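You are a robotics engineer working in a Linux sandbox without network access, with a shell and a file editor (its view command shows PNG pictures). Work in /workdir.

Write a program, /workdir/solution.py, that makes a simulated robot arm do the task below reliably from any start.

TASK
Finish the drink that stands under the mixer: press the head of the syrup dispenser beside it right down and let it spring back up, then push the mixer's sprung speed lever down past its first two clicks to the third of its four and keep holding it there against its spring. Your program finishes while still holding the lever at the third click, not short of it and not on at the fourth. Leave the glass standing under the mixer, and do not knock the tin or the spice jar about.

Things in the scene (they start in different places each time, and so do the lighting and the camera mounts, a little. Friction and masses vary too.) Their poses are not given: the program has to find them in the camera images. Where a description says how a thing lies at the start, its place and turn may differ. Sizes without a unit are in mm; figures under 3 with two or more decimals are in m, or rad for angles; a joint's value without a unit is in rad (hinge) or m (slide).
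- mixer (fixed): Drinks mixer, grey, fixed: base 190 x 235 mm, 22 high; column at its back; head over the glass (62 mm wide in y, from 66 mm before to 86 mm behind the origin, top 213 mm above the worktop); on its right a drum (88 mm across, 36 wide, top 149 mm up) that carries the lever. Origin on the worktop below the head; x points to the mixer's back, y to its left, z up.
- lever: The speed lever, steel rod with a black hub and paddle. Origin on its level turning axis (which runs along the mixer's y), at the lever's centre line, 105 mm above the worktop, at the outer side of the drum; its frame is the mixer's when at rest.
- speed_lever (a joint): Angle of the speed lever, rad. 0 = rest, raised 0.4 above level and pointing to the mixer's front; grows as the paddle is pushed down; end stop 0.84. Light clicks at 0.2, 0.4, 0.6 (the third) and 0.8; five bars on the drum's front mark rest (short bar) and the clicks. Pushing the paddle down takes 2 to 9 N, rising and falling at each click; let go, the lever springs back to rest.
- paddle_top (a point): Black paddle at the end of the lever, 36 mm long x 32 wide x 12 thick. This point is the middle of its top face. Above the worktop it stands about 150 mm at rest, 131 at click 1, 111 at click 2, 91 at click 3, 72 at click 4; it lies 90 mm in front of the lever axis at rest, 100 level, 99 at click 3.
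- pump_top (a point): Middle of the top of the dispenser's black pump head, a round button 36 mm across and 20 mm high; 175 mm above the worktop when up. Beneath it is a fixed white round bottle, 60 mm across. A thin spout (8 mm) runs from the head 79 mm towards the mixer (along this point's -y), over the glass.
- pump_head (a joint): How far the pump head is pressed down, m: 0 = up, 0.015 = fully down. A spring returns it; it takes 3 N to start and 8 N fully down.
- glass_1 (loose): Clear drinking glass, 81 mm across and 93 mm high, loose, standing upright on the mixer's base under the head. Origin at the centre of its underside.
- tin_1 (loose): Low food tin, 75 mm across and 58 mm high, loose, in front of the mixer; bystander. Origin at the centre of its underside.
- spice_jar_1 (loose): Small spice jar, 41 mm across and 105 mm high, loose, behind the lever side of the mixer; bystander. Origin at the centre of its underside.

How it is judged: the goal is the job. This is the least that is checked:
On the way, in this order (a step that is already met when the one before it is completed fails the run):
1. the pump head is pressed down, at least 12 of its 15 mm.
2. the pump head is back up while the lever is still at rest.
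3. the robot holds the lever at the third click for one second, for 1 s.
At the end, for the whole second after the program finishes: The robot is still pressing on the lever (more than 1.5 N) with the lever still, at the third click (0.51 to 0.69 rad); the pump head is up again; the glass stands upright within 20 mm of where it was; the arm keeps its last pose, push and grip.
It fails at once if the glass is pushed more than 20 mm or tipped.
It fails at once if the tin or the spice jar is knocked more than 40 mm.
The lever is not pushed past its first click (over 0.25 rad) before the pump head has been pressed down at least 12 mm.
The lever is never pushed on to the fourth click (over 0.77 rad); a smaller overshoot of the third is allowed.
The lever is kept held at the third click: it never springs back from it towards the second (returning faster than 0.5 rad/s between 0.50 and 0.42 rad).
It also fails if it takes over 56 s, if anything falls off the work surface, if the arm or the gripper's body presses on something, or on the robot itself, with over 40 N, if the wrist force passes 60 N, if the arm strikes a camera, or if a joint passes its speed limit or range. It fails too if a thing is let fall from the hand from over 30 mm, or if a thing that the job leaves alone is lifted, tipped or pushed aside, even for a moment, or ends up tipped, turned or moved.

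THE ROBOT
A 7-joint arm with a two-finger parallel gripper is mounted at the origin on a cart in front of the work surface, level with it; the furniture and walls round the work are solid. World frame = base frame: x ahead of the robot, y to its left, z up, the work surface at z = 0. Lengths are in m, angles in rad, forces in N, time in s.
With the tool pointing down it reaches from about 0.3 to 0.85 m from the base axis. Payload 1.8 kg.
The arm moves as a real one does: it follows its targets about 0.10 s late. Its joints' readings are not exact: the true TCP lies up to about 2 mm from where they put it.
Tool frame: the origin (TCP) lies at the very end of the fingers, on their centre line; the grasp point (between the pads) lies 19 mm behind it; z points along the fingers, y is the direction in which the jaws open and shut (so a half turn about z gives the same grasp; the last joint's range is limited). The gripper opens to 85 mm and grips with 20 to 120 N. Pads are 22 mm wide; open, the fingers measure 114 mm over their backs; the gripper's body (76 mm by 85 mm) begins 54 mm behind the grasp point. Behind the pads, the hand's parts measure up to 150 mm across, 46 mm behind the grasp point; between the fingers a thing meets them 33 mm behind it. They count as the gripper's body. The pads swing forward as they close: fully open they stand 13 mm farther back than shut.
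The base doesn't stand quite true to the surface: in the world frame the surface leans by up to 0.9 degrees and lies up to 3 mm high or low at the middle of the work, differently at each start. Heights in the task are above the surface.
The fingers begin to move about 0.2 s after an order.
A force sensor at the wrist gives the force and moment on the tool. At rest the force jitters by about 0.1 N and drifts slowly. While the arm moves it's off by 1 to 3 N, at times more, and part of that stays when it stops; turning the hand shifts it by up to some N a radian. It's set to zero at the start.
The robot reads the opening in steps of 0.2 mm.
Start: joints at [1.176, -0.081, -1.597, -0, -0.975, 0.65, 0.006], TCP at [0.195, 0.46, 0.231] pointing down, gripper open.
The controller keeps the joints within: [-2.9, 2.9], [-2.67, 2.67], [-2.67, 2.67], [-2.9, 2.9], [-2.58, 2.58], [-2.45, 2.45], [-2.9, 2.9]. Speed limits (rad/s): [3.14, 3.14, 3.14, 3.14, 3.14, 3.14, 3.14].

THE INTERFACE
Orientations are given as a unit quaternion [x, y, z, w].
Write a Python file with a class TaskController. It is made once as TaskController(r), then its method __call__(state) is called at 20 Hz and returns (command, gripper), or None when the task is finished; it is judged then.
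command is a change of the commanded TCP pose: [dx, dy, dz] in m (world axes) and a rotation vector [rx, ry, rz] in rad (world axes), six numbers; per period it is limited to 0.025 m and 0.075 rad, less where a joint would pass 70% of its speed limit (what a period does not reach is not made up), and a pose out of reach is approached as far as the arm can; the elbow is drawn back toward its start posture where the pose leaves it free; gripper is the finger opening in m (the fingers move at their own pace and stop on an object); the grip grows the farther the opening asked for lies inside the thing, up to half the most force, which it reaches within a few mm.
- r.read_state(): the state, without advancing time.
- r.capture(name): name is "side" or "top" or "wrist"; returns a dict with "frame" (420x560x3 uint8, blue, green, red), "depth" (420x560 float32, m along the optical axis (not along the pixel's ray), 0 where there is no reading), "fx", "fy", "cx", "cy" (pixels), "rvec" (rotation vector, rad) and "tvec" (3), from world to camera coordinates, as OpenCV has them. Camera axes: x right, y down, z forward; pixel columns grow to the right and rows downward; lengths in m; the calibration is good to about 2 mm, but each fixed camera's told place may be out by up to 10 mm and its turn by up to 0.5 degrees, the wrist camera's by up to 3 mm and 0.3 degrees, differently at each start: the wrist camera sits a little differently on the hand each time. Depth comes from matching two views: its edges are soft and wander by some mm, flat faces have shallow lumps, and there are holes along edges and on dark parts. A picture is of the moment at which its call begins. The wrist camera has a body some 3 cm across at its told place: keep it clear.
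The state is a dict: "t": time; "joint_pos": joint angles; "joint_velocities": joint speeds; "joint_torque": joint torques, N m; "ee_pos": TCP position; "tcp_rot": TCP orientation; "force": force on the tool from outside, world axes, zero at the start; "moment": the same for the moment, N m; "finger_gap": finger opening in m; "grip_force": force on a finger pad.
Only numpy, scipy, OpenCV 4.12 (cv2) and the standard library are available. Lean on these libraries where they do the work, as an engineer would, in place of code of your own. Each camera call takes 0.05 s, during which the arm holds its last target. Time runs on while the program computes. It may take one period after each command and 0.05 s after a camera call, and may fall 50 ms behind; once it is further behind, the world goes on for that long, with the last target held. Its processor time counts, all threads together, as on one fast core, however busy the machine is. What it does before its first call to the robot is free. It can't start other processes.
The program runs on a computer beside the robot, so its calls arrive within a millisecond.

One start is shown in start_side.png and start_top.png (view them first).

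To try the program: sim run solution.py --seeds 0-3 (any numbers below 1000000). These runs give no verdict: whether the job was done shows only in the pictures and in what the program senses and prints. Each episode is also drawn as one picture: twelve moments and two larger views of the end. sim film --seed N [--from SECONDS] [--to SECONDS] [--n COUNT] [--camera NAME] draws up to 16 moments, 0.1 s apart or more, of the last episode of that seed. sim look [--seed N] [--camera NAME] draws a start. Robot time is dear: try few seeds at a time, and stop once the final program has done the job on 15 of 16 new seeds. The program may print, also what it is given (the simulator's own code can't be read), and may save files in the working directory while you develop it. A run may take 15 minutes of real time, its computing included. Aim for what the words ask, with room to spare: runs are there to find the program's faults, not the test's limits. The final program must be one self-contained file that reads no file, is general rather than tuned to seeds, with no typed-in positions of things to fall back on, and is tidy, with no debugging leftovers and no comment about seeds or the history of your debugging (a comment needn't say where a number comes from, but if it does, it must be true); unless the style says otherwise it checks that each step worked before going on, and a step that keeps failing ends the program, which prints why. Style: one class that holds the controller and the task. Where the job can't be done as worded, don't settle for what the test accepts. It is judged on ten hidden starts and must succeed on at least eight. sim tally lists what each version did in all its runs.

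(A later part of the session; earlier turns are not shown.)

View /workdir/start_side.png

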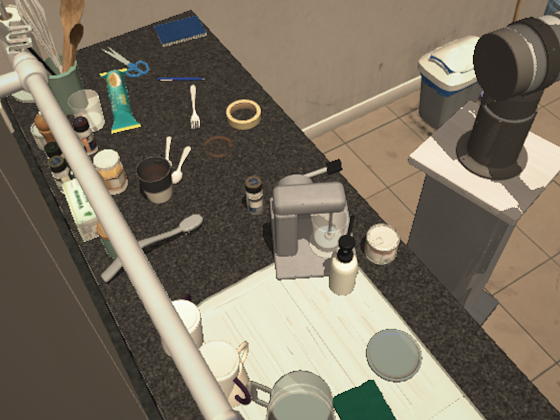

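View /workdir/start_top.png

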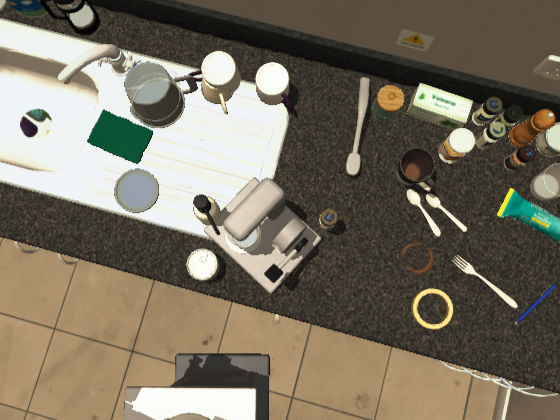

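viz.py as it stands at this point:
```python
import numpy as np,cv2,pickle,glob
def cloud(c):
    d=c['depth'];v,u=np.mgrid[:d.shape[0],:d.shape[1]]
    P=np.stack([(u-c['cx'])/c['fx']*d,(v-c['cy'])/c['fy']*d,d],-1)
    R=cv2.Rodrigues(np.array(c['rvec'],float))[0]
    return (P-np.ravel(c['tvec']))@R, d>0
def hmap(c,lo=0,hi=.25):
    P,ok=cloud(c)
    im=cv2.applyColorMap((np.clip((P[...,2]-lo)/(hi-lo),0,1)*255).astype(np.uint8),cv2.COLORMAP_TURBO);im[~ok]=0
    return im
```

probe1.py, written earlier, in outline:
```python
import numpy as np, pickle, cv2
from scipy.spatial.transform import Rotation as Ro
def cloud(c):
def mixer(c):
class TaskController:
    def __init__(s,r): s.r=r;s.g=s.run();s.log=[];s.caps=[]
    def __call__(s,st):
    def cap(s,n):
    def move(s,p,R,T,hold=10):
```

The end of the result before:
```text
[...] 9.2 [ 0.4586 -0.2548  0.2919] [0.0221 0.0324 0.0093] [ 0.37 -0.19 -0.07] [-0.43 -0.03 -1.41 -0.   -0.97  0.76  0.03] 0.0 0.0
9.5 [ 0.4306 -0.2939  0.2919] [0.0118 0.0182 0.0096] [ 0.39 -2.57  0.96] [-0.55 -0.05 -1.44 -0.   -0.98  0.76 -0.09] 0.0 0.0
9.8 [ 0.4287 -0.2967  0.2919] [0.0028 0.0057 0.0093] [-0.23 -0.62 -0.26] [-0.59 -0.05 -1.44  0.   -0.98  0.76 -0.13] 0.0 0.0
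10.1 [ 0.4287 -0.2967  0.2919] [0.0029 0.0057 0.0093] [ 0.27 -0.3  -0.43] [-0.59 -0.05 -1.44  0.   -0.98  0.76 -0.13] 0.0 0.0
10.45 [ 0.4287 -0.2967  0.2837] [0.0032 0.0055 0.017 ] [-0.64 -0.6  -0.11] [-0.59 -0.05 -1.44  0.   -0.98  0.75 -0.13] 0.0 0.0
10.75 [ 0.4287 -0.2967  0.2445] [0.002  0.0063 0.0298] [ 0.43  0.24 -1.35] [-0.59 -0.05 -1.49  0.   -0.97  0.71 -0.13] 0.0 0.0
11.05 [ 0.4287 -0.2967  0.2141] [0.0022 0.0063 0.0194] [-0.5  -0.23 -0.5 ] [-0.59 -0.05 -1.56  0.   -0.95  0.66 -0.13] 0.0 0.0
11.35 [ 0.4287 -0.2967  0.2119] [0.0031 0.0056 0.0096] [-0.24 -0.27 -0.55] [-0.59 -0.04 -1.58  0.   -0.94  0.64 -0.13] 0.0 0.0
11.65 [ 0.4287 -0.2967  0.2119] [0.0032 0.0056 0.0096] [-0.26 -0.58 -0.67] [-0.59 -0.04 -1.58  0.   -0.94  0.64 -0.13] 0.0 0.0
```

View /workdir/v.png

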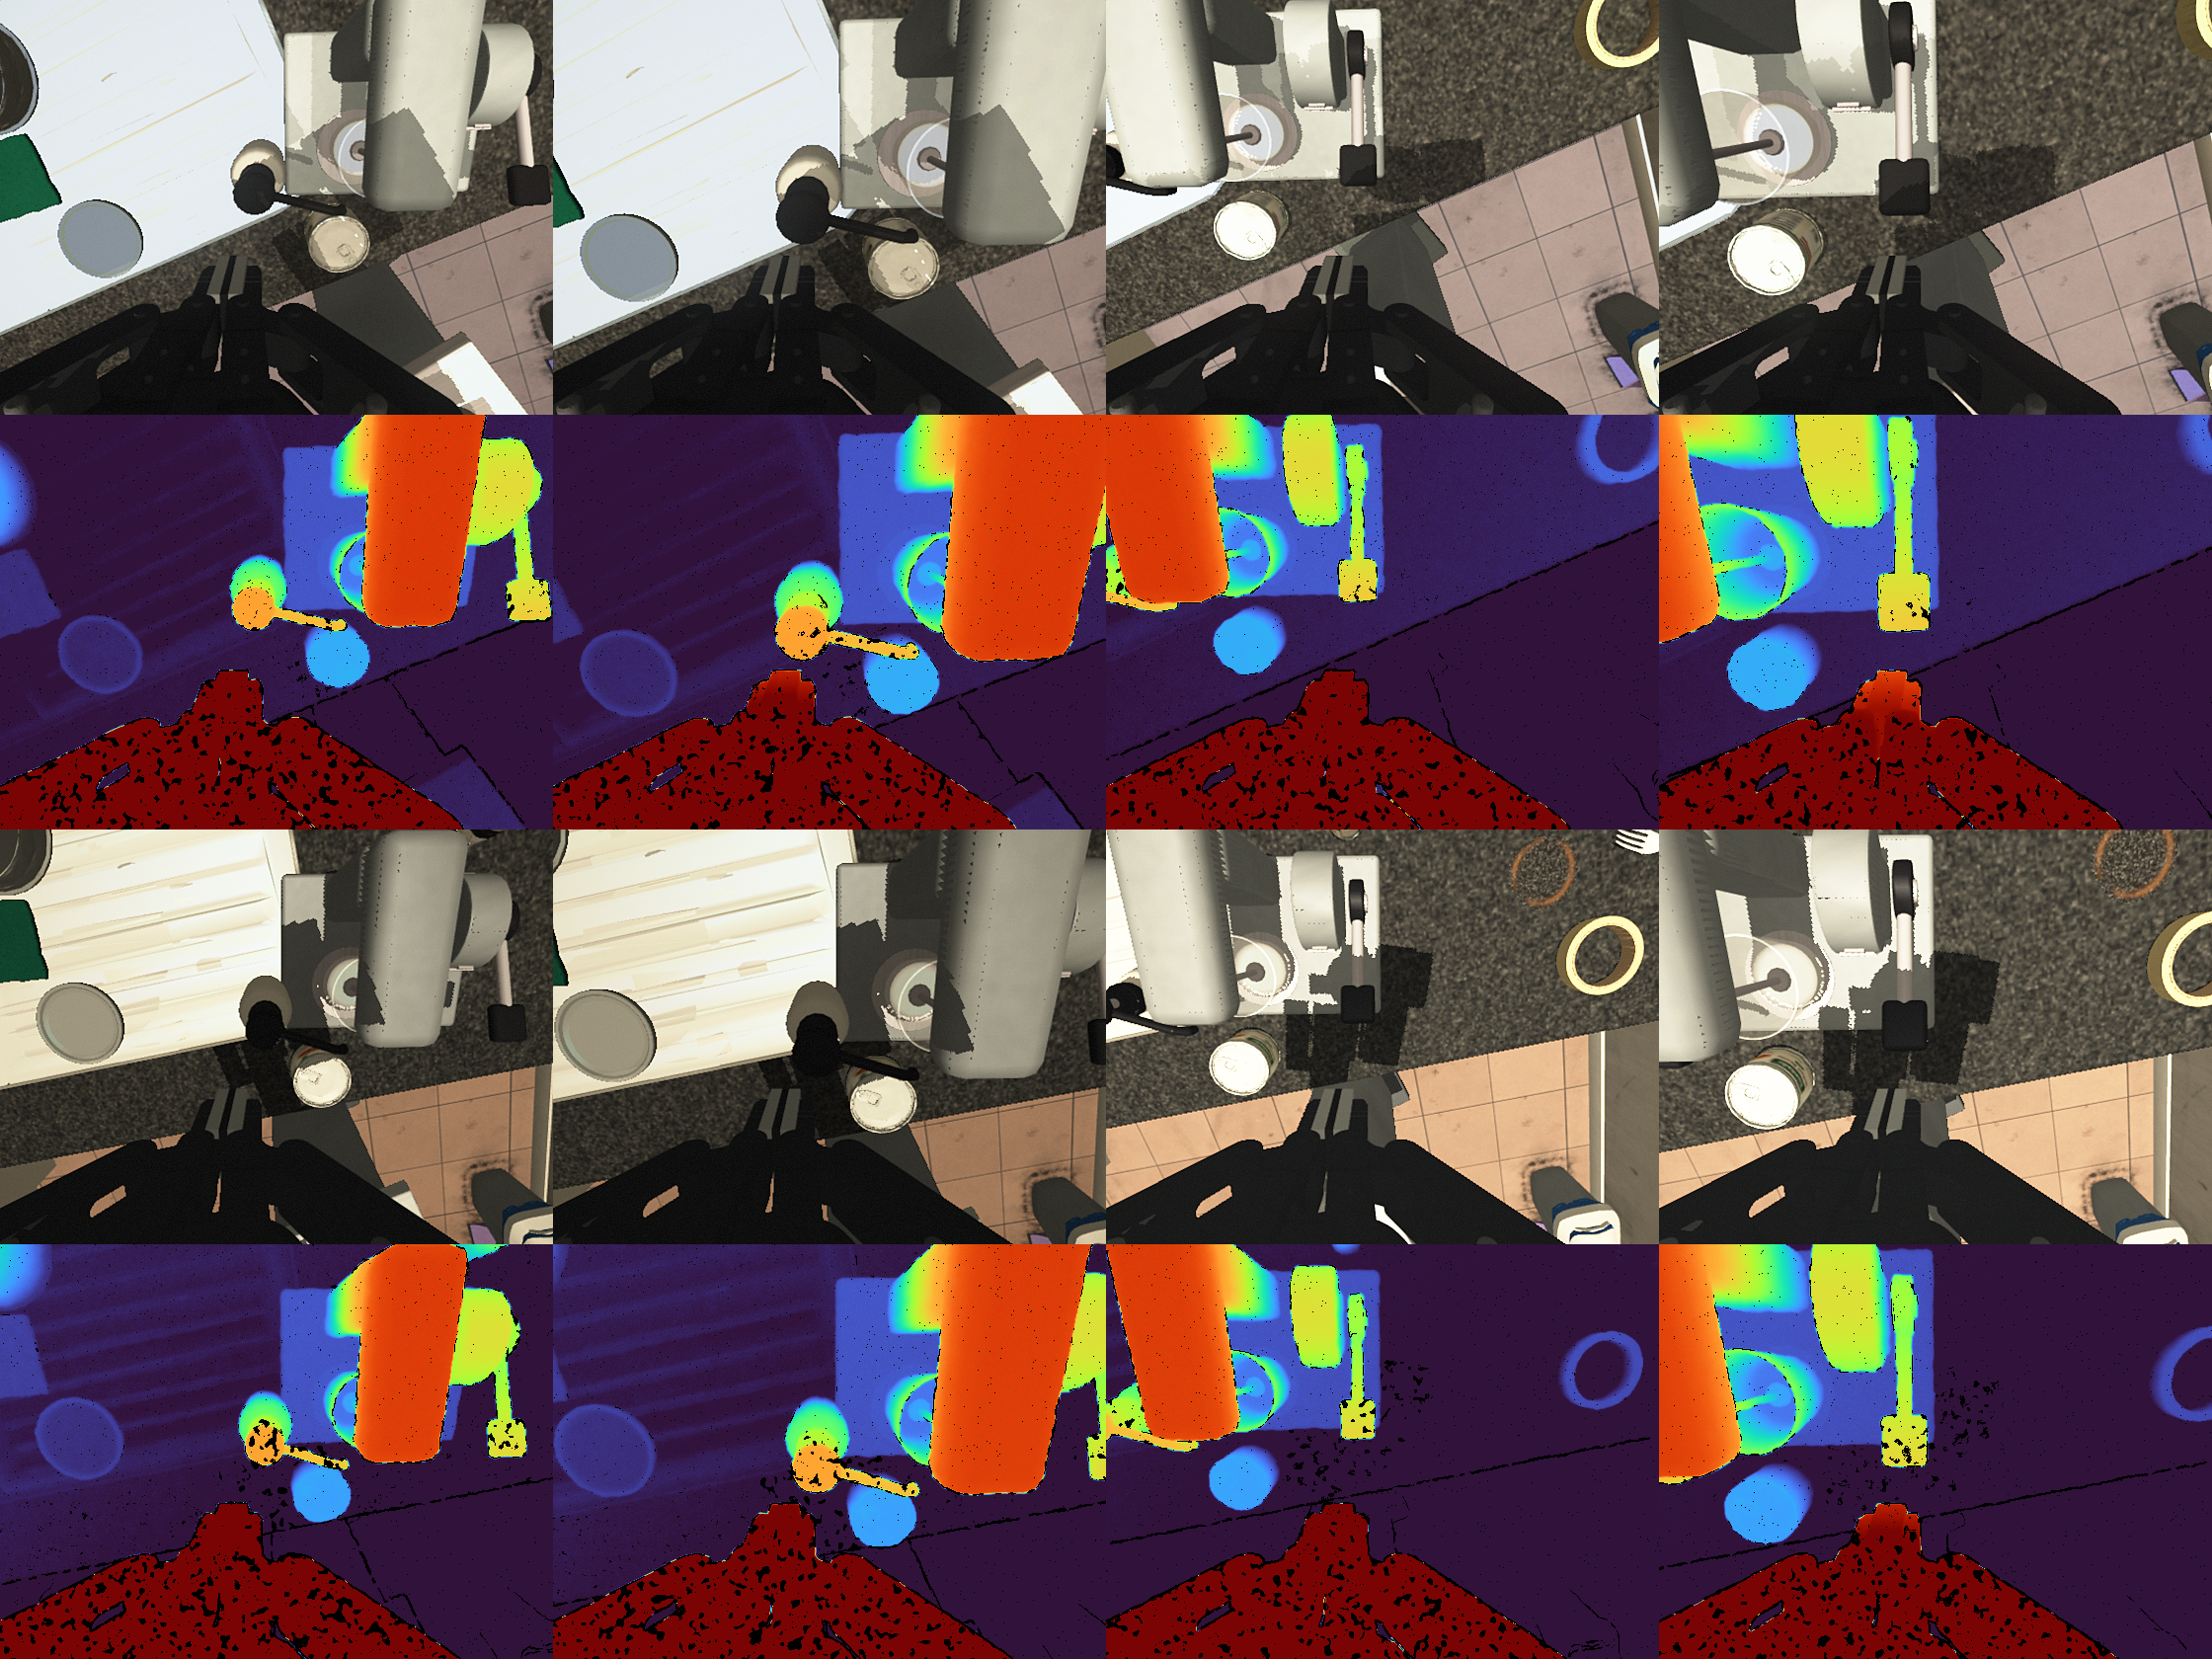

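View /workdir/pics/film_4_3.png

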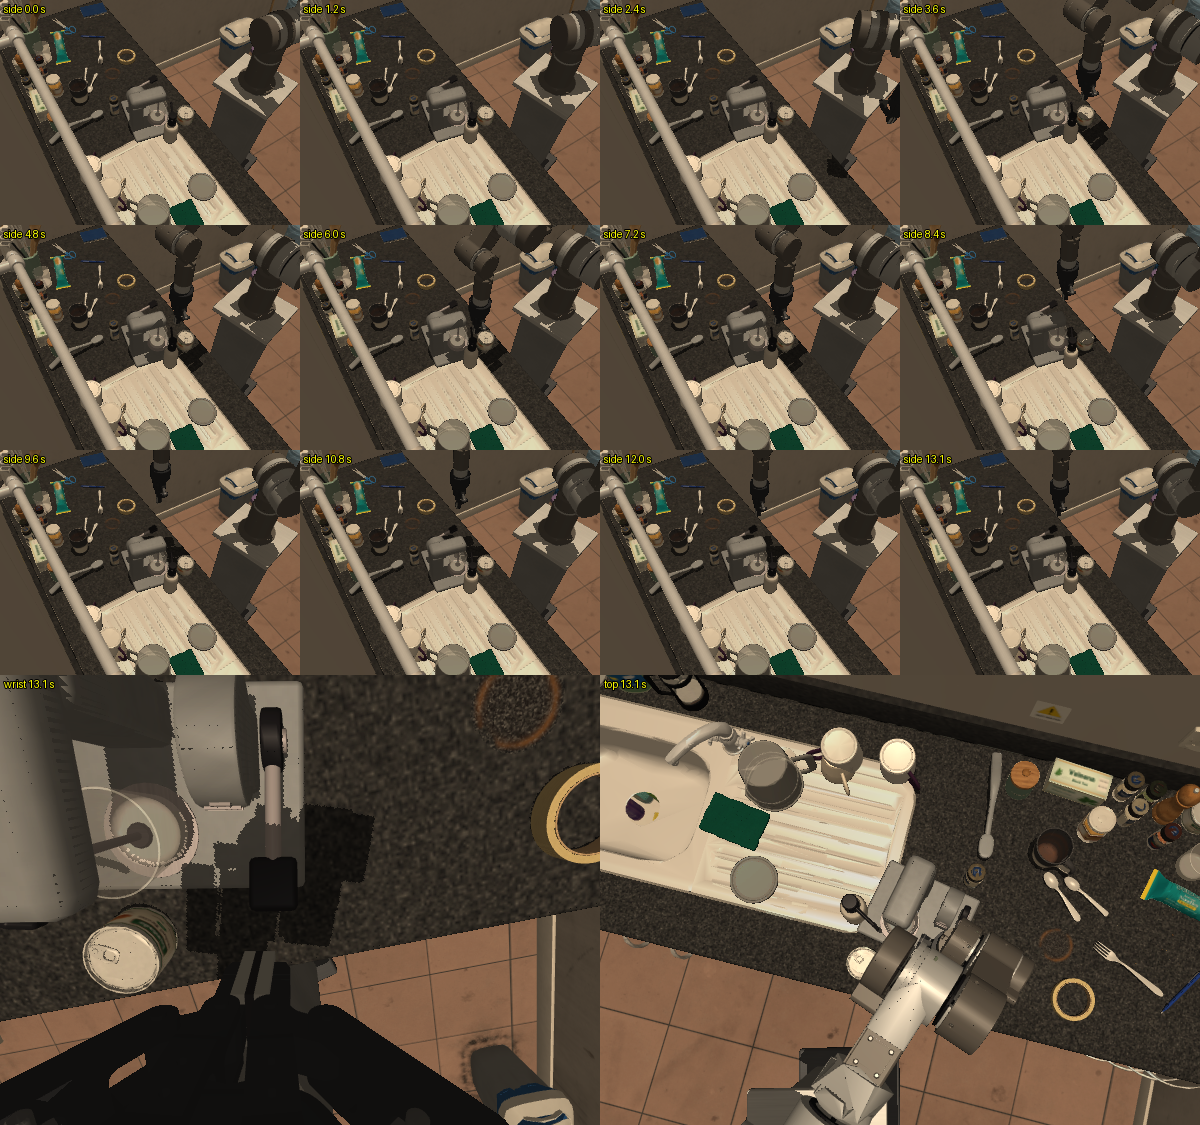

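```bash
cd /workdir; cat >> viz.py <<'E'
def scat(a,b,ra,rb,s=3000,col=None):
    W,H=int((ra[1]-ra[0])*s),int((rb[1]-rb[0])*s);im=np.full((H,W,3),255,np.uint8)
    for x in np.arange(np.ceil(ra[0]*100),ra[1]*100):
        u=int((x/100-ra[0])*s);cv2.line(im,(u,0),(u,H),(220,220,220));cv2.putText(im,str(int(x)),(u,H-3),0,.35,(0,0,200))
    for x in np.arange(np.ceil(rb[0]*100),rb[1]*100):
        u=int((rb[1]-x/100)*s);cv2.line(im,(0,u),(W,u),(220,220,220));cv2.putText(im,str(int(x)),(0,u),0,.35,(0,0,200))
    u=((a-ra[0])*s).astype(int);v=((rb[1]-b)*s).astype(int);m=(u>=0)&(u<W)&(v>=0)&(v<H)
    im[v[m],u[m]]=0
    return im
E
python3 -c "
from viz import *
import probe1
np.set_printoptions(precision=4,suppress=True,linewidth=150)
rows=[]
for f in sorted(glob.glob('data/p1*')):
    log,caps=pickle.load(open(f,'rb'));o,R=probe1.mixer(caps[0][1])
    for i in range(0,6):
        P,ok=cloud(caps[i][1]);L=(P[ok]-o)@R
        for nm,m in (('base',(abs(L[:,2]-.026)<.012)&(L[:,0]>-.05)&(L[:,0]<.11)&(L[:,1]<.08)&(L[:,1]>-.135)),('top',(abs(L[:,2])<.015)&(L[:,1]<-.16))):
            q=L[m]
            if len(q)<300: continue
            A=np.c_[q[:,:2],np.ones(len(q))];k=abs(q[:,2]-np.median(q[:,2]))<.005
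            for _ in range(6):
                w=np.linalg.lstsq(A[k],q[k,2],rcond=None)[0];r=q[:,2]-A@w;k=abs(r)<2.5*r[k].std()
            print(i,nm,k.sum(),w,r[k].std().round(4))
        m=(abs(L[:,0])<.04)&(abs(L[:,1])<.012)&(abs(L[:,2]-.213)<.015)
        if m.any(): print('  head',np.median(L[m,2]))
    P,ok=cloud(caps[2][1]);L=(P[ok]-o)@R;q=L[(L[:,2]>.165)&(L[:,2]<.2)];q2=L[abs(L[:,1]-.115)<.01]
    r=[scat(q[:,0],q[:,1],(-.1,0),(.03,.19)),scat(q2[:,0],q2[:,2],(-.1,0),(.09,.25))]
    P,ok=cloud(caps[5][1]);L=(P[ok]-o)@R;q=L[(L[:,2]>.1)&(L[:,2]<.18)];q2=L[(abs(L[:,1]+.122)<.004)|(abs(L[:,1]+.085)<.004)]
    r+=[scat(q[:,0],q[:,1],(-.1,.08),(-.19,-.03)),scat(q2[:,0],q2[:,2],(-.1,.08),(.09,.25))]
    rows.append(np.hstack([x[:478] for x in r]));print('tcp',(caps[5][0]['ee_pos']-o)@R)
cv2.imwrite('v.png',np.vstack(rows))
"
```

View /workdir/v.png

```text
0 base 1719 [-0.019  -0.0055  0.0221] 0.0033
0 top 41088 [-0.0075 -0.01   -0.0003] 0.0032
  head 0.21314885967981134
1 base 6575 [-0.0089 -0.0157  0.0327] 0.001
1 top 11217 [-0.0035 -0.0068  0.0101] 0.0008
  head 0.22284017528785383
2 base 9604 [-0.0095 -0.0129  0.0325] 0.0009
2 top 4026 [-0.0031 -0.0063  0.0102] 0.0007
  head 0.22275900871399013
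3 base 5684 [-0.005  -0.0066  0.0322] 0.0008
3 top 29645 [-0.0037 -0.0079  0.0101] 0.0008
  head 0.22288270652149983
4 base 6589 [-0.0066 -0.0066  0.0323] 0.0009
4 top 40032 [-0.0037 -0.0081  0.0101] 0.0008
  head 0.22281847638161123
5 base 9809 [-0.0062 -0.0081  0.032 ] 0.0008
5 top 47388 [-0.0036 -0.0086  0.0099] 0.0007
tcp [-0.0795 -0.1232  0.2134]
0 base 1755 [ 0.0158 -0.0034  0.022 ] 0.0034
0 top 42146 [0.0132 0.0045 0.0003] 0.0034
  head 0.21333156135615655
1 base 5128 [0.0055 0.012  0.0208] 0.001
1 top 13632 [ 0.0132  0.0115 -0.0014] 0.0008
  head 0.21106566202668775
2 base 7179 [0.0053 0.0045 0.0211] 0.0009
2 top 5869 [ 0.0131  0.0132 -0.0012] 0.0008
  head 0.2109326971556356
3 base 4631 [0.0103 0.0126 0.0207] 0.0008
3 top 37709 [ 0.0124  0.0105 -0.0014] 0.0008
  head 0.21117944564473948
4 base 6376 [0.0089 0.0123 0.0209] 0.0009
4 top 52936 [ 0.0119  0.0099 -0.0014] 0.0008
  head 0.21118550371479958
5 base 9492 [0.0093 0.011  0.0206] 0.0009
5 top 59298 [ 0.0118  0.0098 -0.0016] 0.0007
  head 0.21017553940417777
tcp [-0.0796 -0.1186  0.2196]
```

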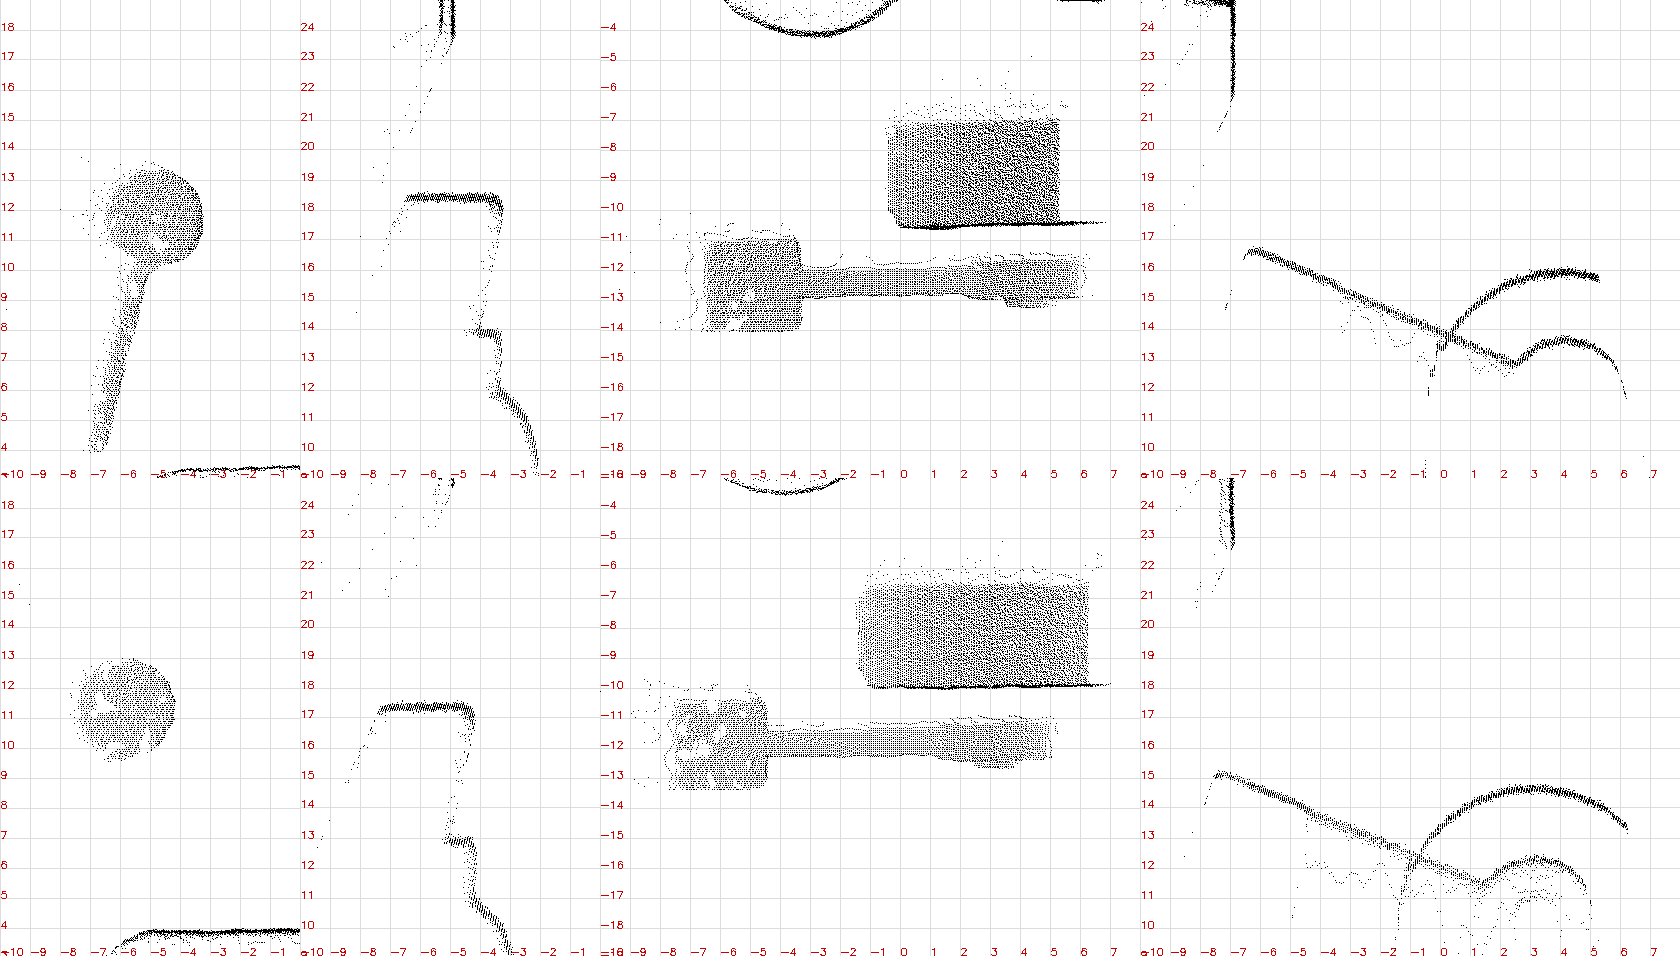

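```bash
cd /workdir; cat > solution.py <<'E'
"""Pump the syrup once, then hold the mixer's speed lever at its third click.

Both are pressed from above with the tips of the shut fingers. The top camera
finds the mixer; the wrist camera finds the pump head and the paddle, and
measures the pump's stroke and the lever's angle.

"Local" coordinates are the mixer's: origin on the worktop below its head, x to
its back, y to its left, z up. Units are m, rad, N and s.
"""
import cv2
import numpy as np
from scipy.optimize import least_squares
from scipy.spatial.transform import Rotation

# Sizes of the things.
HEAD_TOP = 0.213
HEAD_SIZE = (0.152, 0.062)
HEAD_MIDDLE_X = 0.010
DRUM_TOP = 0.149
PUMP_TOP = 0.175
PUMP_SIZE = (0.036, 0.036)
PUMP_STROKE = 0.015
PADDLE_SIZE = (0.033, 0.032)     # from above, with the lever at rest
LEVER_AXIS_HEIGHT = 0.105
LEVER_LENGTH = 0.100             # from the axis to the middle of the paddle
LEVER_HALF_THICKNESS = 0.006
LEVER_LEVEL = 0.4                # lever angle at which the rod lies level
CLICKS = (0.2, 0.4, 0.6)         # the last of these is the one to hold
TIP_HALF_WIDTH = 0.011

# Motion.
PERIOD = 0.05
SHUT = 0.0
UP = np.array([0.0, 0.0, 1.0])
SURVEY_VIEW = np.array([-0.04, 0.0, 0.36])   # TCP from the mixer's origin
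CLOSE_VIEW = np.array([-0.01, 0.0, 0.06])    # TCP from the thing looked at
TRAVEL_HEIGHT = HEAD_TOP + 0.06
TRAVEL_SPEED = 0.20
APPROACH_SPEED = 0.07
TURN_SPEED = 0.6
PRESS_SPEED = 0.012
CREEP_SPEED = 0.003
STANDOFF = 0.010

# Checks.
TRIES = 3
BUMP_FORCE = 18.0                # no planned move should meet this much
PUMP_STOP_FORCE = 12.5           # well above what the pump's spring gives
HOLD_FORCE = 1.5
STROKE_TOLERANCE = 0.0025
ANGLE_TOLERANCE = 0.02
HOLD_TIME = 2.0

CELL = 0.001                     # grid of the plan views
REACH = 0.9


class TaskController:
    """The steps are generators that yield one TCP command a period and raise
    RuntimeError, with the reason, when they cannot go on."""

    def __init__(self, r):
        self.robot = r
        self.state = None
        self.target = None           # commanded TCP position, world
        self.force_zero = np.zeros(3)
        self.origin = None           # the mixer's frame in the world
        self.axes = None
        self.steps = self._task()

    def __call__(self, state):
        self.state = state
        try:
            return next(self.steps), SHUT
        except StopIteration:
            return None
        except RuntimeError as reason:
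            print(f"Stopped at {state['t']:.1f} s: {reason}")
            return None

    # ---------------------------------------------------------------- task

    def _task(self):
        yield from self._look(self._locate_mixer, "top")
        start = self._local(self.state["ee_pos"])
        yield from self._move([*start[:2], SURVEY_VIEW[2]], TRAVEL_SPEED, turn=False)
        yield from self._move(SURVEY_VIEW, TRAVEL_SPEED)
        if self.state["finger_gap"] > 0.003:
            raise RuntimeError("the fingers did not shut")

        yield from self._look(self._locate_mixer)
        pump = yield from self._look(self._find_pump)
        paddle = yield from self._look(self._find_paddle)
        yield from self._pump_syrup(pump)
        axis = yield from self._push_lever(paddle)
        yield from self._hold_lever(axis)

    def _pump_syrup(self, pump):
        """Press the pump head on to its stop and let it come back up."""
        yield from self._travel(pump + CLOSE_VIEW)
        for _ in range(TRIES):
            pump = yield from self._look(self._find_pump)
            spout_up = yield from self._look(self._spout_height, pump=pump)
            yield from self._move(pump + STANDOFF * UP, APPROACH_SPEED)
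            yield from self._zero_force()
            yield from self._glide(pump - 0.6 * PUMP_STROKE * UP, PRESS_SPEED)
            yield from self._creep_down(PUMP_STOP_FORCE, PUMP_STROKE)
            yield from self._wait(0.4)
            stroke = spout_up - (yield from self._look(self._spout_height, pump=pump))

            yield from self._glide(pump + STANDOFF * UP, 2 * PRESS_SPEED)
            yield from self._move(pump + CLOSE_VIEW, APPROACH_SPEED)
            yield from self._look(self._check_pump_up, pump=pump, spout_up=spout_up)
            if stroke > PUMP_STROKE - STROKE_TOLERANCE:
                print(f"Pump pressed {1000 * stroke:.1f} mm and back up.")
                return
            print(f"The pump went down only {1000 * stroke:.1f} mm.")
        raise RuntimeError("the pump head does not go right down")

    def _push_lever(self, paddle):
        """Push the lever to the third click; return the local place of its axis.

        The angle seen at each click corrects the push to the next, which takes
        out the height error between the camera and the fingertips.
        """
        yield from self._travel(paddle + CLOSE_VIEW)
        axis, seen = yield from self._engage_lever()
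        asked = CLICKS[0]
        for click in CLICKS[1:] + TRIES * CLICKS[-1:]:
            step = click - seen
            yield from self._swing(axis, asked, asked + step)
            asked += step
            seen = yield from self._look(self._lever_angle, axis=axis)
            if abs(seen - CLICKS[-1]) < ANGLE_TOLERANCE:
                return axis
            if abs(seen - click) > 0.1:
                break
        raise RuntimeError(f"the lever does not follow the fingers (at {seen:.2f} rad)")

    def _engage_lever(self):
        """Push the paddle to about the first click; return the axis and angle seen."""
        for _ in range(TRIES):
            paddle = yield from self._look(self._find_paddle)
            axis = paddle - self._paddle_offset(0.0)
            touch = axis + self._tip_offset(0.0)
            yield from self._move(touch + STANDOFF * UP, APPROACH_SPEED)
            yield from self._zero_force()
            yield from self._glide(touch, PRESS_SPEED)
            yield from self._swing(axis, 0.0, CLICKS[0])
            seen = yield from self._look(self._lever_angle, axis=axis)
            if seen > CLICKS[0] / 2:
                return axis, seen
            print(f"The lever went down only {seen:.2f} rad.")
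            yield from self._swing(axis, CLICKS[0], 0.0)
            yield from self._move(paddle + CLOSE_VIEW, APPROACH_SPEED)
        raise RuntimeError("the fingers do not move the lever")

    def _hold_lever(self, axis):
        """Keep still, and check that the lever stays pressed at its click."""
        push = (yield from self._wait(HOLD_TIME))[2] - self.force_zero[2]
        angle = yield from self._look(self._lever_angle, axis=axis)
        report = f"{angle:.2f} rad with {push:.1f} N"
        if push < HOLD_FORCE or abs(angle - CLICKS[-1]) > 2 * ANGLE_TOLERANCE:
            raise RuntimeError(f"the lever is not held at the third click: {report}")
        print(f"Holding the lever at {report}.")

    # -------------------------------------------------------------- geometry

    def _local(self, world):
        return (world - self.origin) @ self.axes

    def _world(self, local):
        return self.origin + self.axes @ local

    @staticmethod
    def _paddle_offset(angle):
        """Middle of the paddle's top face from the lever's axis, at a lever angle."""
        tilt = Rotation.from_euler("y", LEVER_LEVEL - angle)
        return tilt.apply([-LEVER_LENGTH, 0.0, LEVER_HALF_THICKNESS])

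    def _tip_offset(self, angle):
        """The same for the TCP: the flat fingertips meet a sloping paddle with an edge."""
        lift = TIP_HALF_WIDTH * abs(np.tan(LEVER_LEVEL - angle))
        return self._paddle_offset(angle) + lift * UP

    # ---------------------------------------------------------------- motion

    def _command(self, position, turn=(0.0, 0.0, 0.0)):
        """One period's command towards a world position, unless the hand has met something."""
        force = np.linalg.norm(self.state["force"] - self.force_zero)
        step = position - self.target
        if force > BUMP_FORCE and step @ (self.state["force"] - self.force_zero) < 0:
            raise RuntimeError(f"the hand met an unexpected {force:.0f} N")
        self.target = position
        return np.r_[step, turn]

    @staticmethod
    def _ease(duration):
        """Shares of a move done after each period, starting and ending at rest."""
        periods = int(np.ceil(max(duration, 0.4) / PERIOD))
        return (1 - np.cos(np.pi * np.arange(1, periods + 1) / periods)) / 2

    def _wait(self, duration):
        """Hold the target; return the mean force meanwhile."""
        forces = []
        for _ in range(round(duration / PERIOD)):
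            yield np.zeros(6)
            forces.append(self.state["force"])
        return np.mean(forces, axis=0)

    def _zero_force(self):
        self.force_zero = yield from self._wait(0.3)

    def _glide(self, goal, speed, turn=(0.0, 0.0, 0.0)):
        """Take the target straight to a local point, turning by a rotation vector."""
        start, way = self.target, self._world(goal) - self.target
        shares = self._ease(max(np.linalg.norm(way) / speed, np.linalg.norm(turn) / TURN_SPEED))
        for share, gain in zip(shares, np.diff(shares, prepend=0.0)):
            yield self._command(start + share * way, gain * np.asarray(turn))

    def _move(self, goal, speed, turn=True):
        """Go through free space to a local point and settle there.

        The hand turns to point down, its camera towards the mixer's back.
        """
        attitude = Rotation.from_matrix(self.axes * [1, -1, -1])

        def turn_left():
            rest = attitude * Rotation.from_quat(self.state["tcp_rot"]).inv()
            return rest.as_rotvec() if turn else np.zeros(3)

        yield from self._wait(0.2)
        for _ in range(TRIES):
            self.target = np.array(self.state["ee_pos"])
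            yield from self._glide(goal, speed, turn_left())
            yield from self._wait(0.35)
            miss = np.linalg.norm(self.state["ee_pos"] - self.target)
            if miss < 0.002 and np.linalg.norm(turn_left()) < 0.02:
                self.target = np.array(self.state["ee_pos"])
                return
        raise RuntimeError(f"the arm does not reach {np.round(self.target, 3)}")

    def _travel(self, goal):
        """Go to a local point by a way that passes above the mixer's head."""
        here = self._local(self.state["ee_pos"])
        if here[2] < TRAVEL_HEIGHT:
            yield from self._glide([*here[:2], TRAVEL_HEIGHT], APPROACH_SPEED)
        yield from self._glide([*goal[:2], TRAVEL_HEIGHT], TRAVEL_SPEED)
        yield from self._move(goal, APPROACH_SPEED)

    def _creep_down(self, force, distance):
        """Go down slowly until the push reaches a force, or at most a distance."""
        step = CREEP_SPEED * PERIOD
        pushes = [0.0, 0.0]
        for _ in range(round(distance / step)):
            pushes.append(self.state["force"][2] - self.force_zero[2])
            if np.median(pushes[-3:]) > force:
                return
            yield self._command(self.target - step * self.axes[:, 2])

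    def _swing(self, axis, start, end):
        """Lead the fingertips along the paddle's arc between two lever angles."""
        for share in self._ease(abs(end - start) * LEVER_LENGTH / PRESS_SPEED):
            tip = axis + self._tip_offset(start + share * (end - start))
            yield self._command(self._world(tip))
        yield from self._wait(0.4)

    # ------------------------------------------------------------ perception

    def _look(self, measure, camera="wrist", **known):
        """Apply a measurement to a camera's points; a LookupError asks for a new picture."""
        for _ in range(2 * TRIES):
            try:
                return measure(self._points(camera), **known)
            except LookupError as error:
                reason = error
            yield from self._wait(0.2)
        raise RuntimeError(f"{reason} ({camera} camera)")

    def _points(self, camera):
        """A new depth picture as world points."""
        shot = self.robot.capture(camera)
        rows, columns = np.nonzero(shot["depth"] > 0)
        rays = np.c_[(columns - shot["cx"]) / shot["fx"],
                     (rows - shot["cy"]) / shot["fy"], np.ones(len(rows))]
        seen = rays * shot["depth"][rows, columns, None] - np.ravel(shot["tvec"])
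        return seen @ Rotation.from_rotvec(np.ravel(shot["rvec"])).as_matrix()

    @staticmethod
    def _patch(points, size, name):
        """Middle and long direction of the patch of points that has a given size in plan.

        Depth holes are filled, and thin things (walls, rods, the spout) dropped.
        """
        if len(points) < 50:
            raise LookupError(f"the {name} is not seen")
        corner = points[:, :2].min(axis=0) - 0.03
        cells = np.rint((points[:, :2] - corner) / CELL).astype(int)
        plan = np.zeros(cells.max(axis=0)[::-1] + 30, np.uint8)
        plan[cells[:, 1], cells[:, 0]] = 1
        for operation, width in ((cv2.MORPH_CLOSE, 9), (cv2.MORPH_OPEN, 19)):
            disc = cv2.getStructuringElement(cv2.MORPH_ELLIPSE, (width, width))
            plan = cv2.morphologyEx(plan, operation, disc)
            outlines, _ = cv2.findContours(plan, cv2.RETR_EXTERNAL, cv2.CHAIN_APPROX_NONE)
            cv2.drawContours(plan, outlines, -1, 1, cv2.FILLED)

        def misfit(outline):
            sides = CELL * np.sort(cv2.minAreaRect(outline)[1])[::-1]
            return np.abs(sides / size - 1).max()

        best = min(outlines, key=misfit, default=None)
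        if best is None or misfit(best) > 0.3:
            raise LookupError(f"nothing has the size of the {name}")
        m = cv2.moments(best)
        middle = corner + CELL * np.array([m["m10"], m["m01"]]) / m["m00"]
        return middle, np.arctan2(2 * m["mu11"], m["mu20"] - m["mu02"]) / 2

    def _locate_mixer(self, points):
        """Set the mixer's frame from the worktop, the top of the head and the drum."""
        points = points[np.hypot(points[:, 0], points[:, 1]) < REACH]
        worktop = points[np.abs(points[:, 2]) < 0.025]
        if len(worktop) < 3000:
            raise LookupError("the worktop is not seen")
        worktop = worktop[::len(worktop) // 3000]
        *slope, level = least_squares(
            lambda p: worktop[:, :2] @ p[:2] + p[2] - worktop[:, 2],
            [0.0, 0.0, np.median(worktop[:, 2])], loss="cauchy", f_scale=0.002).x
        height = points[:, 2] - points[:, :2] @ slope - level

        on_head = np.abs(height - HEAD_TOP) < 0.012
        middle, heading = self._patch(points[on_head], HEAD_SIZE, "mixer's head")
        back = np.array([np.cos(heading), np.sin(heading)])
        along, across = ((points[:, :2] - middle) @ np.c_[back, [-back[1], back[0]]]).T
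        on_drum = ((np.abs(height - DRUM_TOP) < 0.010) & (np.abs(along) < HEAD_SIZE[0] / 2)
                   & (np.abs(across) > 0.06) & (np.abs(across) < 0.11))
        if on_drum.sum() < 50:
            raise LookupError("the mixer's drum is not seen")
        if np.median(across[on_drum]) > 0:       # the drum belongs on the right
            back = -back

        crown = on_head & (np.abs(along) < 0.05) & (np.abs(across) < 0.012)
        level += np.median(height[crown]) - HEAD_TOP
        x, z = np.r_[back, back @ slope], np.r_[np.negative(slope), 1.0]
        axes = np.c_[x, np.cross(z, x), z]
        self.axes = axes / np.linalg.norm(axes, axis=0)
        head = np.r_[middle, middle @ slope + level + HEAD_TOP]
        self.origin = head - self.axes @ [HEAD_MIDDLE_X, 0.0, HEAD_TOP]

    def _beside_mixer(self, points, side, height, band):
        """Local points near a height, to the left (side 1) or right (-1) of the head."""
        local = self._local(points)
        x, y, z = local.T
        return local[(side * y > 0.05) & (np.hypot(x, y) < 0.22) & (np.abs(z - height) < band)]

    def _find_pump(self, points):
        """Local middle of the pump head's top."""
        top = self._beside_mixer(points, 1, PUMP_TOP, 0.005)
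        middle, _ = self._patch(top, PUMP_SIZE, "pump head")
        return np.r_[middle, PUMP_TOP]

    def _find_paddle(self, points):
        """Local middle of the paddle's top face, with the lever at rest."""
        height = LEVER_AXIS_HEIGHT + self._paddle_offset(0.0)[2]
        top = self._beside_mixer(points, -1, height, 0.011)
        middle, _ = self._patch(top, PADDLE_SIZE, "paddle")

        # Without the soft edges that trail below the sloping face, its outline is sharper.
        face = height - (top[:, 0] - middle[0]) * np.tan(LEVER_LEVEL)
        near = np.linalg.norm(top[:, :2] - middle, axis=1) < PADDLE_SIZE[0]
        top = top[near & (np.abs(top[:, 2] - face) < 0.004)]
        middle, _ = self._patch(top, PADDLE_SIZE, "paddle's face")
        return np.r_[middle, height]

    def _spout_height(self, points, pump):
        """Height of the spout, which moves with the pump head and stays in view beside the fingers."""
        local = self._local(points)
        distance = np.linalg.norm(local[:, :2] - pump[:2], axis=1)
        heights = local[(distance > 0.032) & (distance < 0.060), 2]
        heights = heights[(heights > PUMP_TOP - 0.035) & (heights < PUMP_TOP + 0.003)]
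        if len(heights) < 40:
            raise LookupError("the spout is not seen")
        return np.percentile(heights, 65)

    def _check_pump_up(self, points, pump, spout_up):
        if spout_up - self._spout_height(points, pump) > STROKE_TOLERANCE:
            raise LookupError("the pump head has not come back up")

    def _lever_angle(self, points, axis):
        """The lever's angle, from the top of the bare rod between hub and paddle."""
        x, y, z = (self._local(points) - axis).T
        radius, rise = np.hypot(x, z), np.arctan2(z, -x)
        rod = (np.abs(y) < 0.003) & (radius > 0.040) & (radius < 0.078) & (np.abs(rise) < 0.65)
        if rod.sum() < 40:
            raise LookupError("the lever's rod is not seen")
        centre_line = rise[rod] - np.arcsin(LEVER_HALF_THICKNESS / radius[rod])
        return LEVER_LEVEL - np.median(centre_line)
E
cat > off.py <<'E'
import pickle,glob,numpy as np,time
from solution import *
np.set_printoptions(precision=4,suppress=True,linewidth=150)
class F:
    def capture(s,n): return s.c
for f in sorted(glob.glob('data/p1*')):
    log,caps=pickle.load(open(f,'rb'));r=F();T=TaskController(r)
    def P(i): r.c=caps[i][1];return T._points('x')
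    t=time.time();T._locate_mixer(P(0));print(time.time()-t,T.origin,T.axes[:,0],T.axes[:,2])
    T._locate_mixer(P(3));print(T.origin,T.axes[:,0],T.axes[:,2])
    for i in (1,2,3): p=T._find_pump(P(i));print('pump',p,T._spout_height(P(i),p))
    for i in (3,4,5): p=T._find_paddle(P(i));print('pad',p,T._lever_angle(P(i),p-T._paddle_offset(0)))
print([T._paddle_offset(a) for a in (0,.2,.4,.6,.8)])
E
python3 off.py
cat > devtail.py <<'E'

import pickle, time
_Base=TaskController
class _R:
    def __init__(s,r,o): s.r=r;s.o=o
    def capture(s,n):
        c=s.r.capture(n);s.o.caps.append((s.o.state,c));return c
class TaskController(_Base):
    def __init__(s,r):
        s.caps=[];s.log=[];s.meas=[];super().__init__(_R(r,s))
    def _look(s,m,camera='wrist',**k):
        v=yield from super()._look(m,camera,**k)
        s.meas.append((m.__name__,len(s.caps)-1,v,k))
        print('  %.1f'%s.state['t'],len(s.caps),m.__name__,np.round(v if v is not None else np.r_[s.origin,s.axes[:,0]],4))
        return v
    def __call__(s,st):
        o=super().__call__(st);s.log.append((st,None if s.target is None else s.target.copy(),s.force_zero))
        if o is None:
            f='/workdir/data/r_%d.pkl'%int(s.caps[0][1]['frame'].sum()%1000000);print(f)
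            pickle.dump((s.log,s.caps,s.meas,s.origin,s.axes),open(f,'wb'))
        return o
E
```

```text
0.03772997856140137 [ 0.5421 -0.212  -0.0082] [ 0.772  -0.6356 -0.0088] [0.0122 0.001  0.9999]
[ 0.5454 -0.212   0.0022] [ 0.7928 -0.6095 -0.0047] [0.0085 0.0034 1.    ]
pump [-0.0474  0.1166  0.175 ] 0.1648806811432362
pump [-0.0479  0.1164  0.175 ] 0.1648139586795163
pump [-0.0489  0.115   0.175 ] 0.16465408016514982
pad [-0.0532 -0.1239  0.1495] 0.01928631000724751
pad [-0.0546 -0.1254  0.1495] 0.011878100225980903
pad [-0.0546 -0.125   0.1495] 0.010457520257513231
0.022786378860473633 [ 0.5603 -0.2209  0.0025] [ 0.8965 -0.4428  0.0124] [-0.013   0.0017  0.9999]
[ 0.5629 -0.2134  0.0003] [ 0.9    -0.4357  0.0117] [-0.0149 -0.004   0.9999]
pump [-0.058   0.1064  0.175 ] 0.16474562253228403
pump [-0.058   0.1063  0.175 ] 0.1645985980725775
pump [-0.059   0.1055  0.175 ] 0.16483747467511747
pad [-0.0606 -0.1239  0.1495] 0.016258488996200193
pad [-0.0621 -0.1257  0.1495] 0.005254772891177539
pad [-0.0617 -0.126   0.1495] 0.010234250407421597
[array([-0.0898,  0.    ,  0.0445]), array([-0.0968,  0.    ,  0.0257]), array([-0.1  ,  0.   ,  0.006]), array([-0.0992,  0.    , -0.014 ]), array([-0.0944,  0.    , -0.0334])]
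```

```bash
cd /workdir; sim tally; cat solution.py devtail.py > dev.py; sim run dev.py --seeds 3-4
```

```text
version 1, probe0.py: 2 runs, on seeds 1-2; peak wrist force 1 N, highest fall 0 mm, largest shift of a thing to be left alone 0 mm
version 2, probe1.py: 2 runs, on seeds 3-4; peak wrist force 2 N, highest fall 0 mm, largest shift of a thing to be left alone 0 mm
The program as it stands hasn't run.
seed 3: ran (33.75 s)
  peaks (forces smoothed over 0.04 s; joint_speed as a share of its limit): {'wrist_N': 14.57, 'joint_speed': 0.27}
  printed:
      0.0 1 _locate_mixer [ 0.5603 -0.2209  0.0025  0.8965 -0.4428  0.0124]
      6.3 2 _locate_mixer [ 5.634e-01 -2.135e-01  4.000e-04  8.997e-01 -4.364e-01  1.130e-02]
      6.3 3 _find_pump [-0.0595  0.1042  0.175 ]
      6.3 4 _find_paddle [-0.0601 -0.1248  0.1495]
      8.3 5 _find_pump [-0.0587  0.106   0.175 ]
      8.3 6 _spout_height 0.1645
      15.6 7 _spout_height 0.1493
      18.2 8 _check_pump_up [ 5.634e-01 -2.135e-01  4.000e-04  8.997e-01 -4.364e-01  1.130e-02]
    Pump pressed 15.3 mm and back up.
      21.5 9 _find_paddle [-0.0614 -0.1262  0.1495]
      26.1 10 _lever_angle 0.1944
      28.2 11 _lever_angle 0.404
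      30.4 12 _lever_angle 0.59
      32.4 13 _lever_angle 0.5904
    Holding the lever at 0.59 rad with 3.2 N.
    /workdir/data/r_804338.pkl
seed 4: ran (33.3 s)
  peaks (forces smoothed over 0.04 s; joint_speed as a share of its limit): {'wrist_N': 14.21, 'joint_speed': 0.26}
  printed:
      0.0 1 _locate_mixer [ 0.5421 -0.212  -0.0082  0.772  -0.6356 -0.0088]
      6.2 2 _locate_mixer [ 0.5519 -0.2173  0.0021  0.7905 -0.6124 -0.0046]
      6.2 3 _find_pump [-0.0573  0.1142  0.175 ]
      6.2 4 _find_paddle [-0.0615 -0.1237  0.1495]
      9.7 5 _find_pump [-0.0566  0.1165  0.175 ]
      9.7 6 _spout_height 0.1647
      15.6 7 _spout_height 0.1495
      18.1 8 _check_pump_up [ 0.5519 -0.2173  0.0021  0.7905 -0.6124 -0.0046]
    Pump pressed 15.2 mm and back up.
      21.4 9 _find_paddle [-0.0621 -0.1254  0.1495]
      25.9 10 _lever_angle 0.2271
      27.8 11 _lever_angle 0.4037
      29.9 12 _lever_angle 0.597
      31.9 13 _lever_angle 0.6005
    Holding the lever at 0.60 rad with 4.0 N.
    /workdir/data/r_315485.pkl
seed 3 drawn, picture: /workdir/pics/film_6_3.png
seed 4 drawn, picture: /workdir/pics/film_6_4.png
2 run
```

```bash
cd /workdir; cat > ana.py <<'E'
import sys
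from viz import *
from solution import *
rows=[]
def plot(a,b,ra,rb,ga,gb,W=800,H=300):
    im=np.full((H,W,3),255,np.uint8)
    U=lambda x:((np.asarray(x)-ra[0])/(ra[1]-ra[0])*W).astype(int);V=lambda y:((rb[1]-np.asarray(y))/(rb[1]-rb[0])*H).astype(int)
    for x in ga: cv2.line(im,(int(U(x)),0),(int(U(x)),H),(210,210,210));cv2.putText(im,'%g'%round(x,3),(int(U(x)),H-3),0,.4,(0,0,200))
    for y in gb: cv2.line(im,(0,int(V(y))),(W,int(V(y))),(210,210,210));cv2.putText(im,'%g'%y,(0,int(V(y))),0,.4,(0,0,200))
    cv2.polylines(im,[np.c_[U(a),V(b)].astype(np.int32)],False,(0,0,0));return im
for f in sys.argv[1:]:
    log,caps,meas,o,A=pickle.load(open(f,'rb'));T=TaskController(None);T.origin,T.axes=o,A
    la=[m for m in meas if m[0]=='_lever_angle'];ax=la[-1][3]['axis']
    p=T._local(np.array([l[0]['ee_pos'] for l in log]));F=np.array([l[0]['force']-l[2] for l in log]);t=np.array([l[0]['t'] for l in log])
    an=np.linspace(-.2,.8,101);zz=np.array([(ax+T._tip_offset(a))[2] for a in an]);k=np.interp(-p[:,2],-zz,an)
    P,ok=cloud(caps[la[-1][1]][1]);x,y,z=(T._local(P[ok])-ax).T;r=np.hypot(x,z)
    m=(abs(y)<.003)&(r>.03)&(r<.078)&(abs(np.arctan2(z,-x))<.6)
    print(f,'seen %.3f slope %.3f tcp %.3f'%(la[-1][2],.4+np.arctan(np.polyfit(x[m],z[m],1)[0]),k[-1]),'F',(F[-20:].mean(0)@A).round(1),'min %.1f'%F[-20:,2].min(),'drift mm',(1e3*np.ptp(p[-20:],axis=0)).round(2))
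    m=(p[:,1]<-.1)&(p[:,2]<.17);m2=(p[:,1]>.05)&(p[:,2]<.19)
    rows.append(np.hstack([plot(p[m2,2]*1e3,F[m2,2],(186,155),(-3,16),range(155,186,5),range(0,16,2),500),plot(k[m],F[m,2],(-.1,.7),(-3,12),np.arange(0,.8,.1),range(0,12,2)),plot(t[m]-t[-1],F[m,2],(-6,0),(-3,12),range(-6,0),range(0,12,2),400)]))
cv2.imwrite('v.png',np.vstack(rows[:6]))
E
python3 ana.py data/r_*.pkl
```

View /workdir/v.png

View /workdir/pics/film_6_3.png

```text
data/r_315485.pkl seen 0.600 slope 0.579 tcp 0.570 F [3.2 0.9 4. ] min 3.4 drift mm [0.47 0.19 0.11]
data/r_804338.pkl seen 0.590 slope 0.571 tcp 0.599 F [-3.3 -1.9  3.3] min 3.1 drift mm [0.46 0.34 0.07]
```

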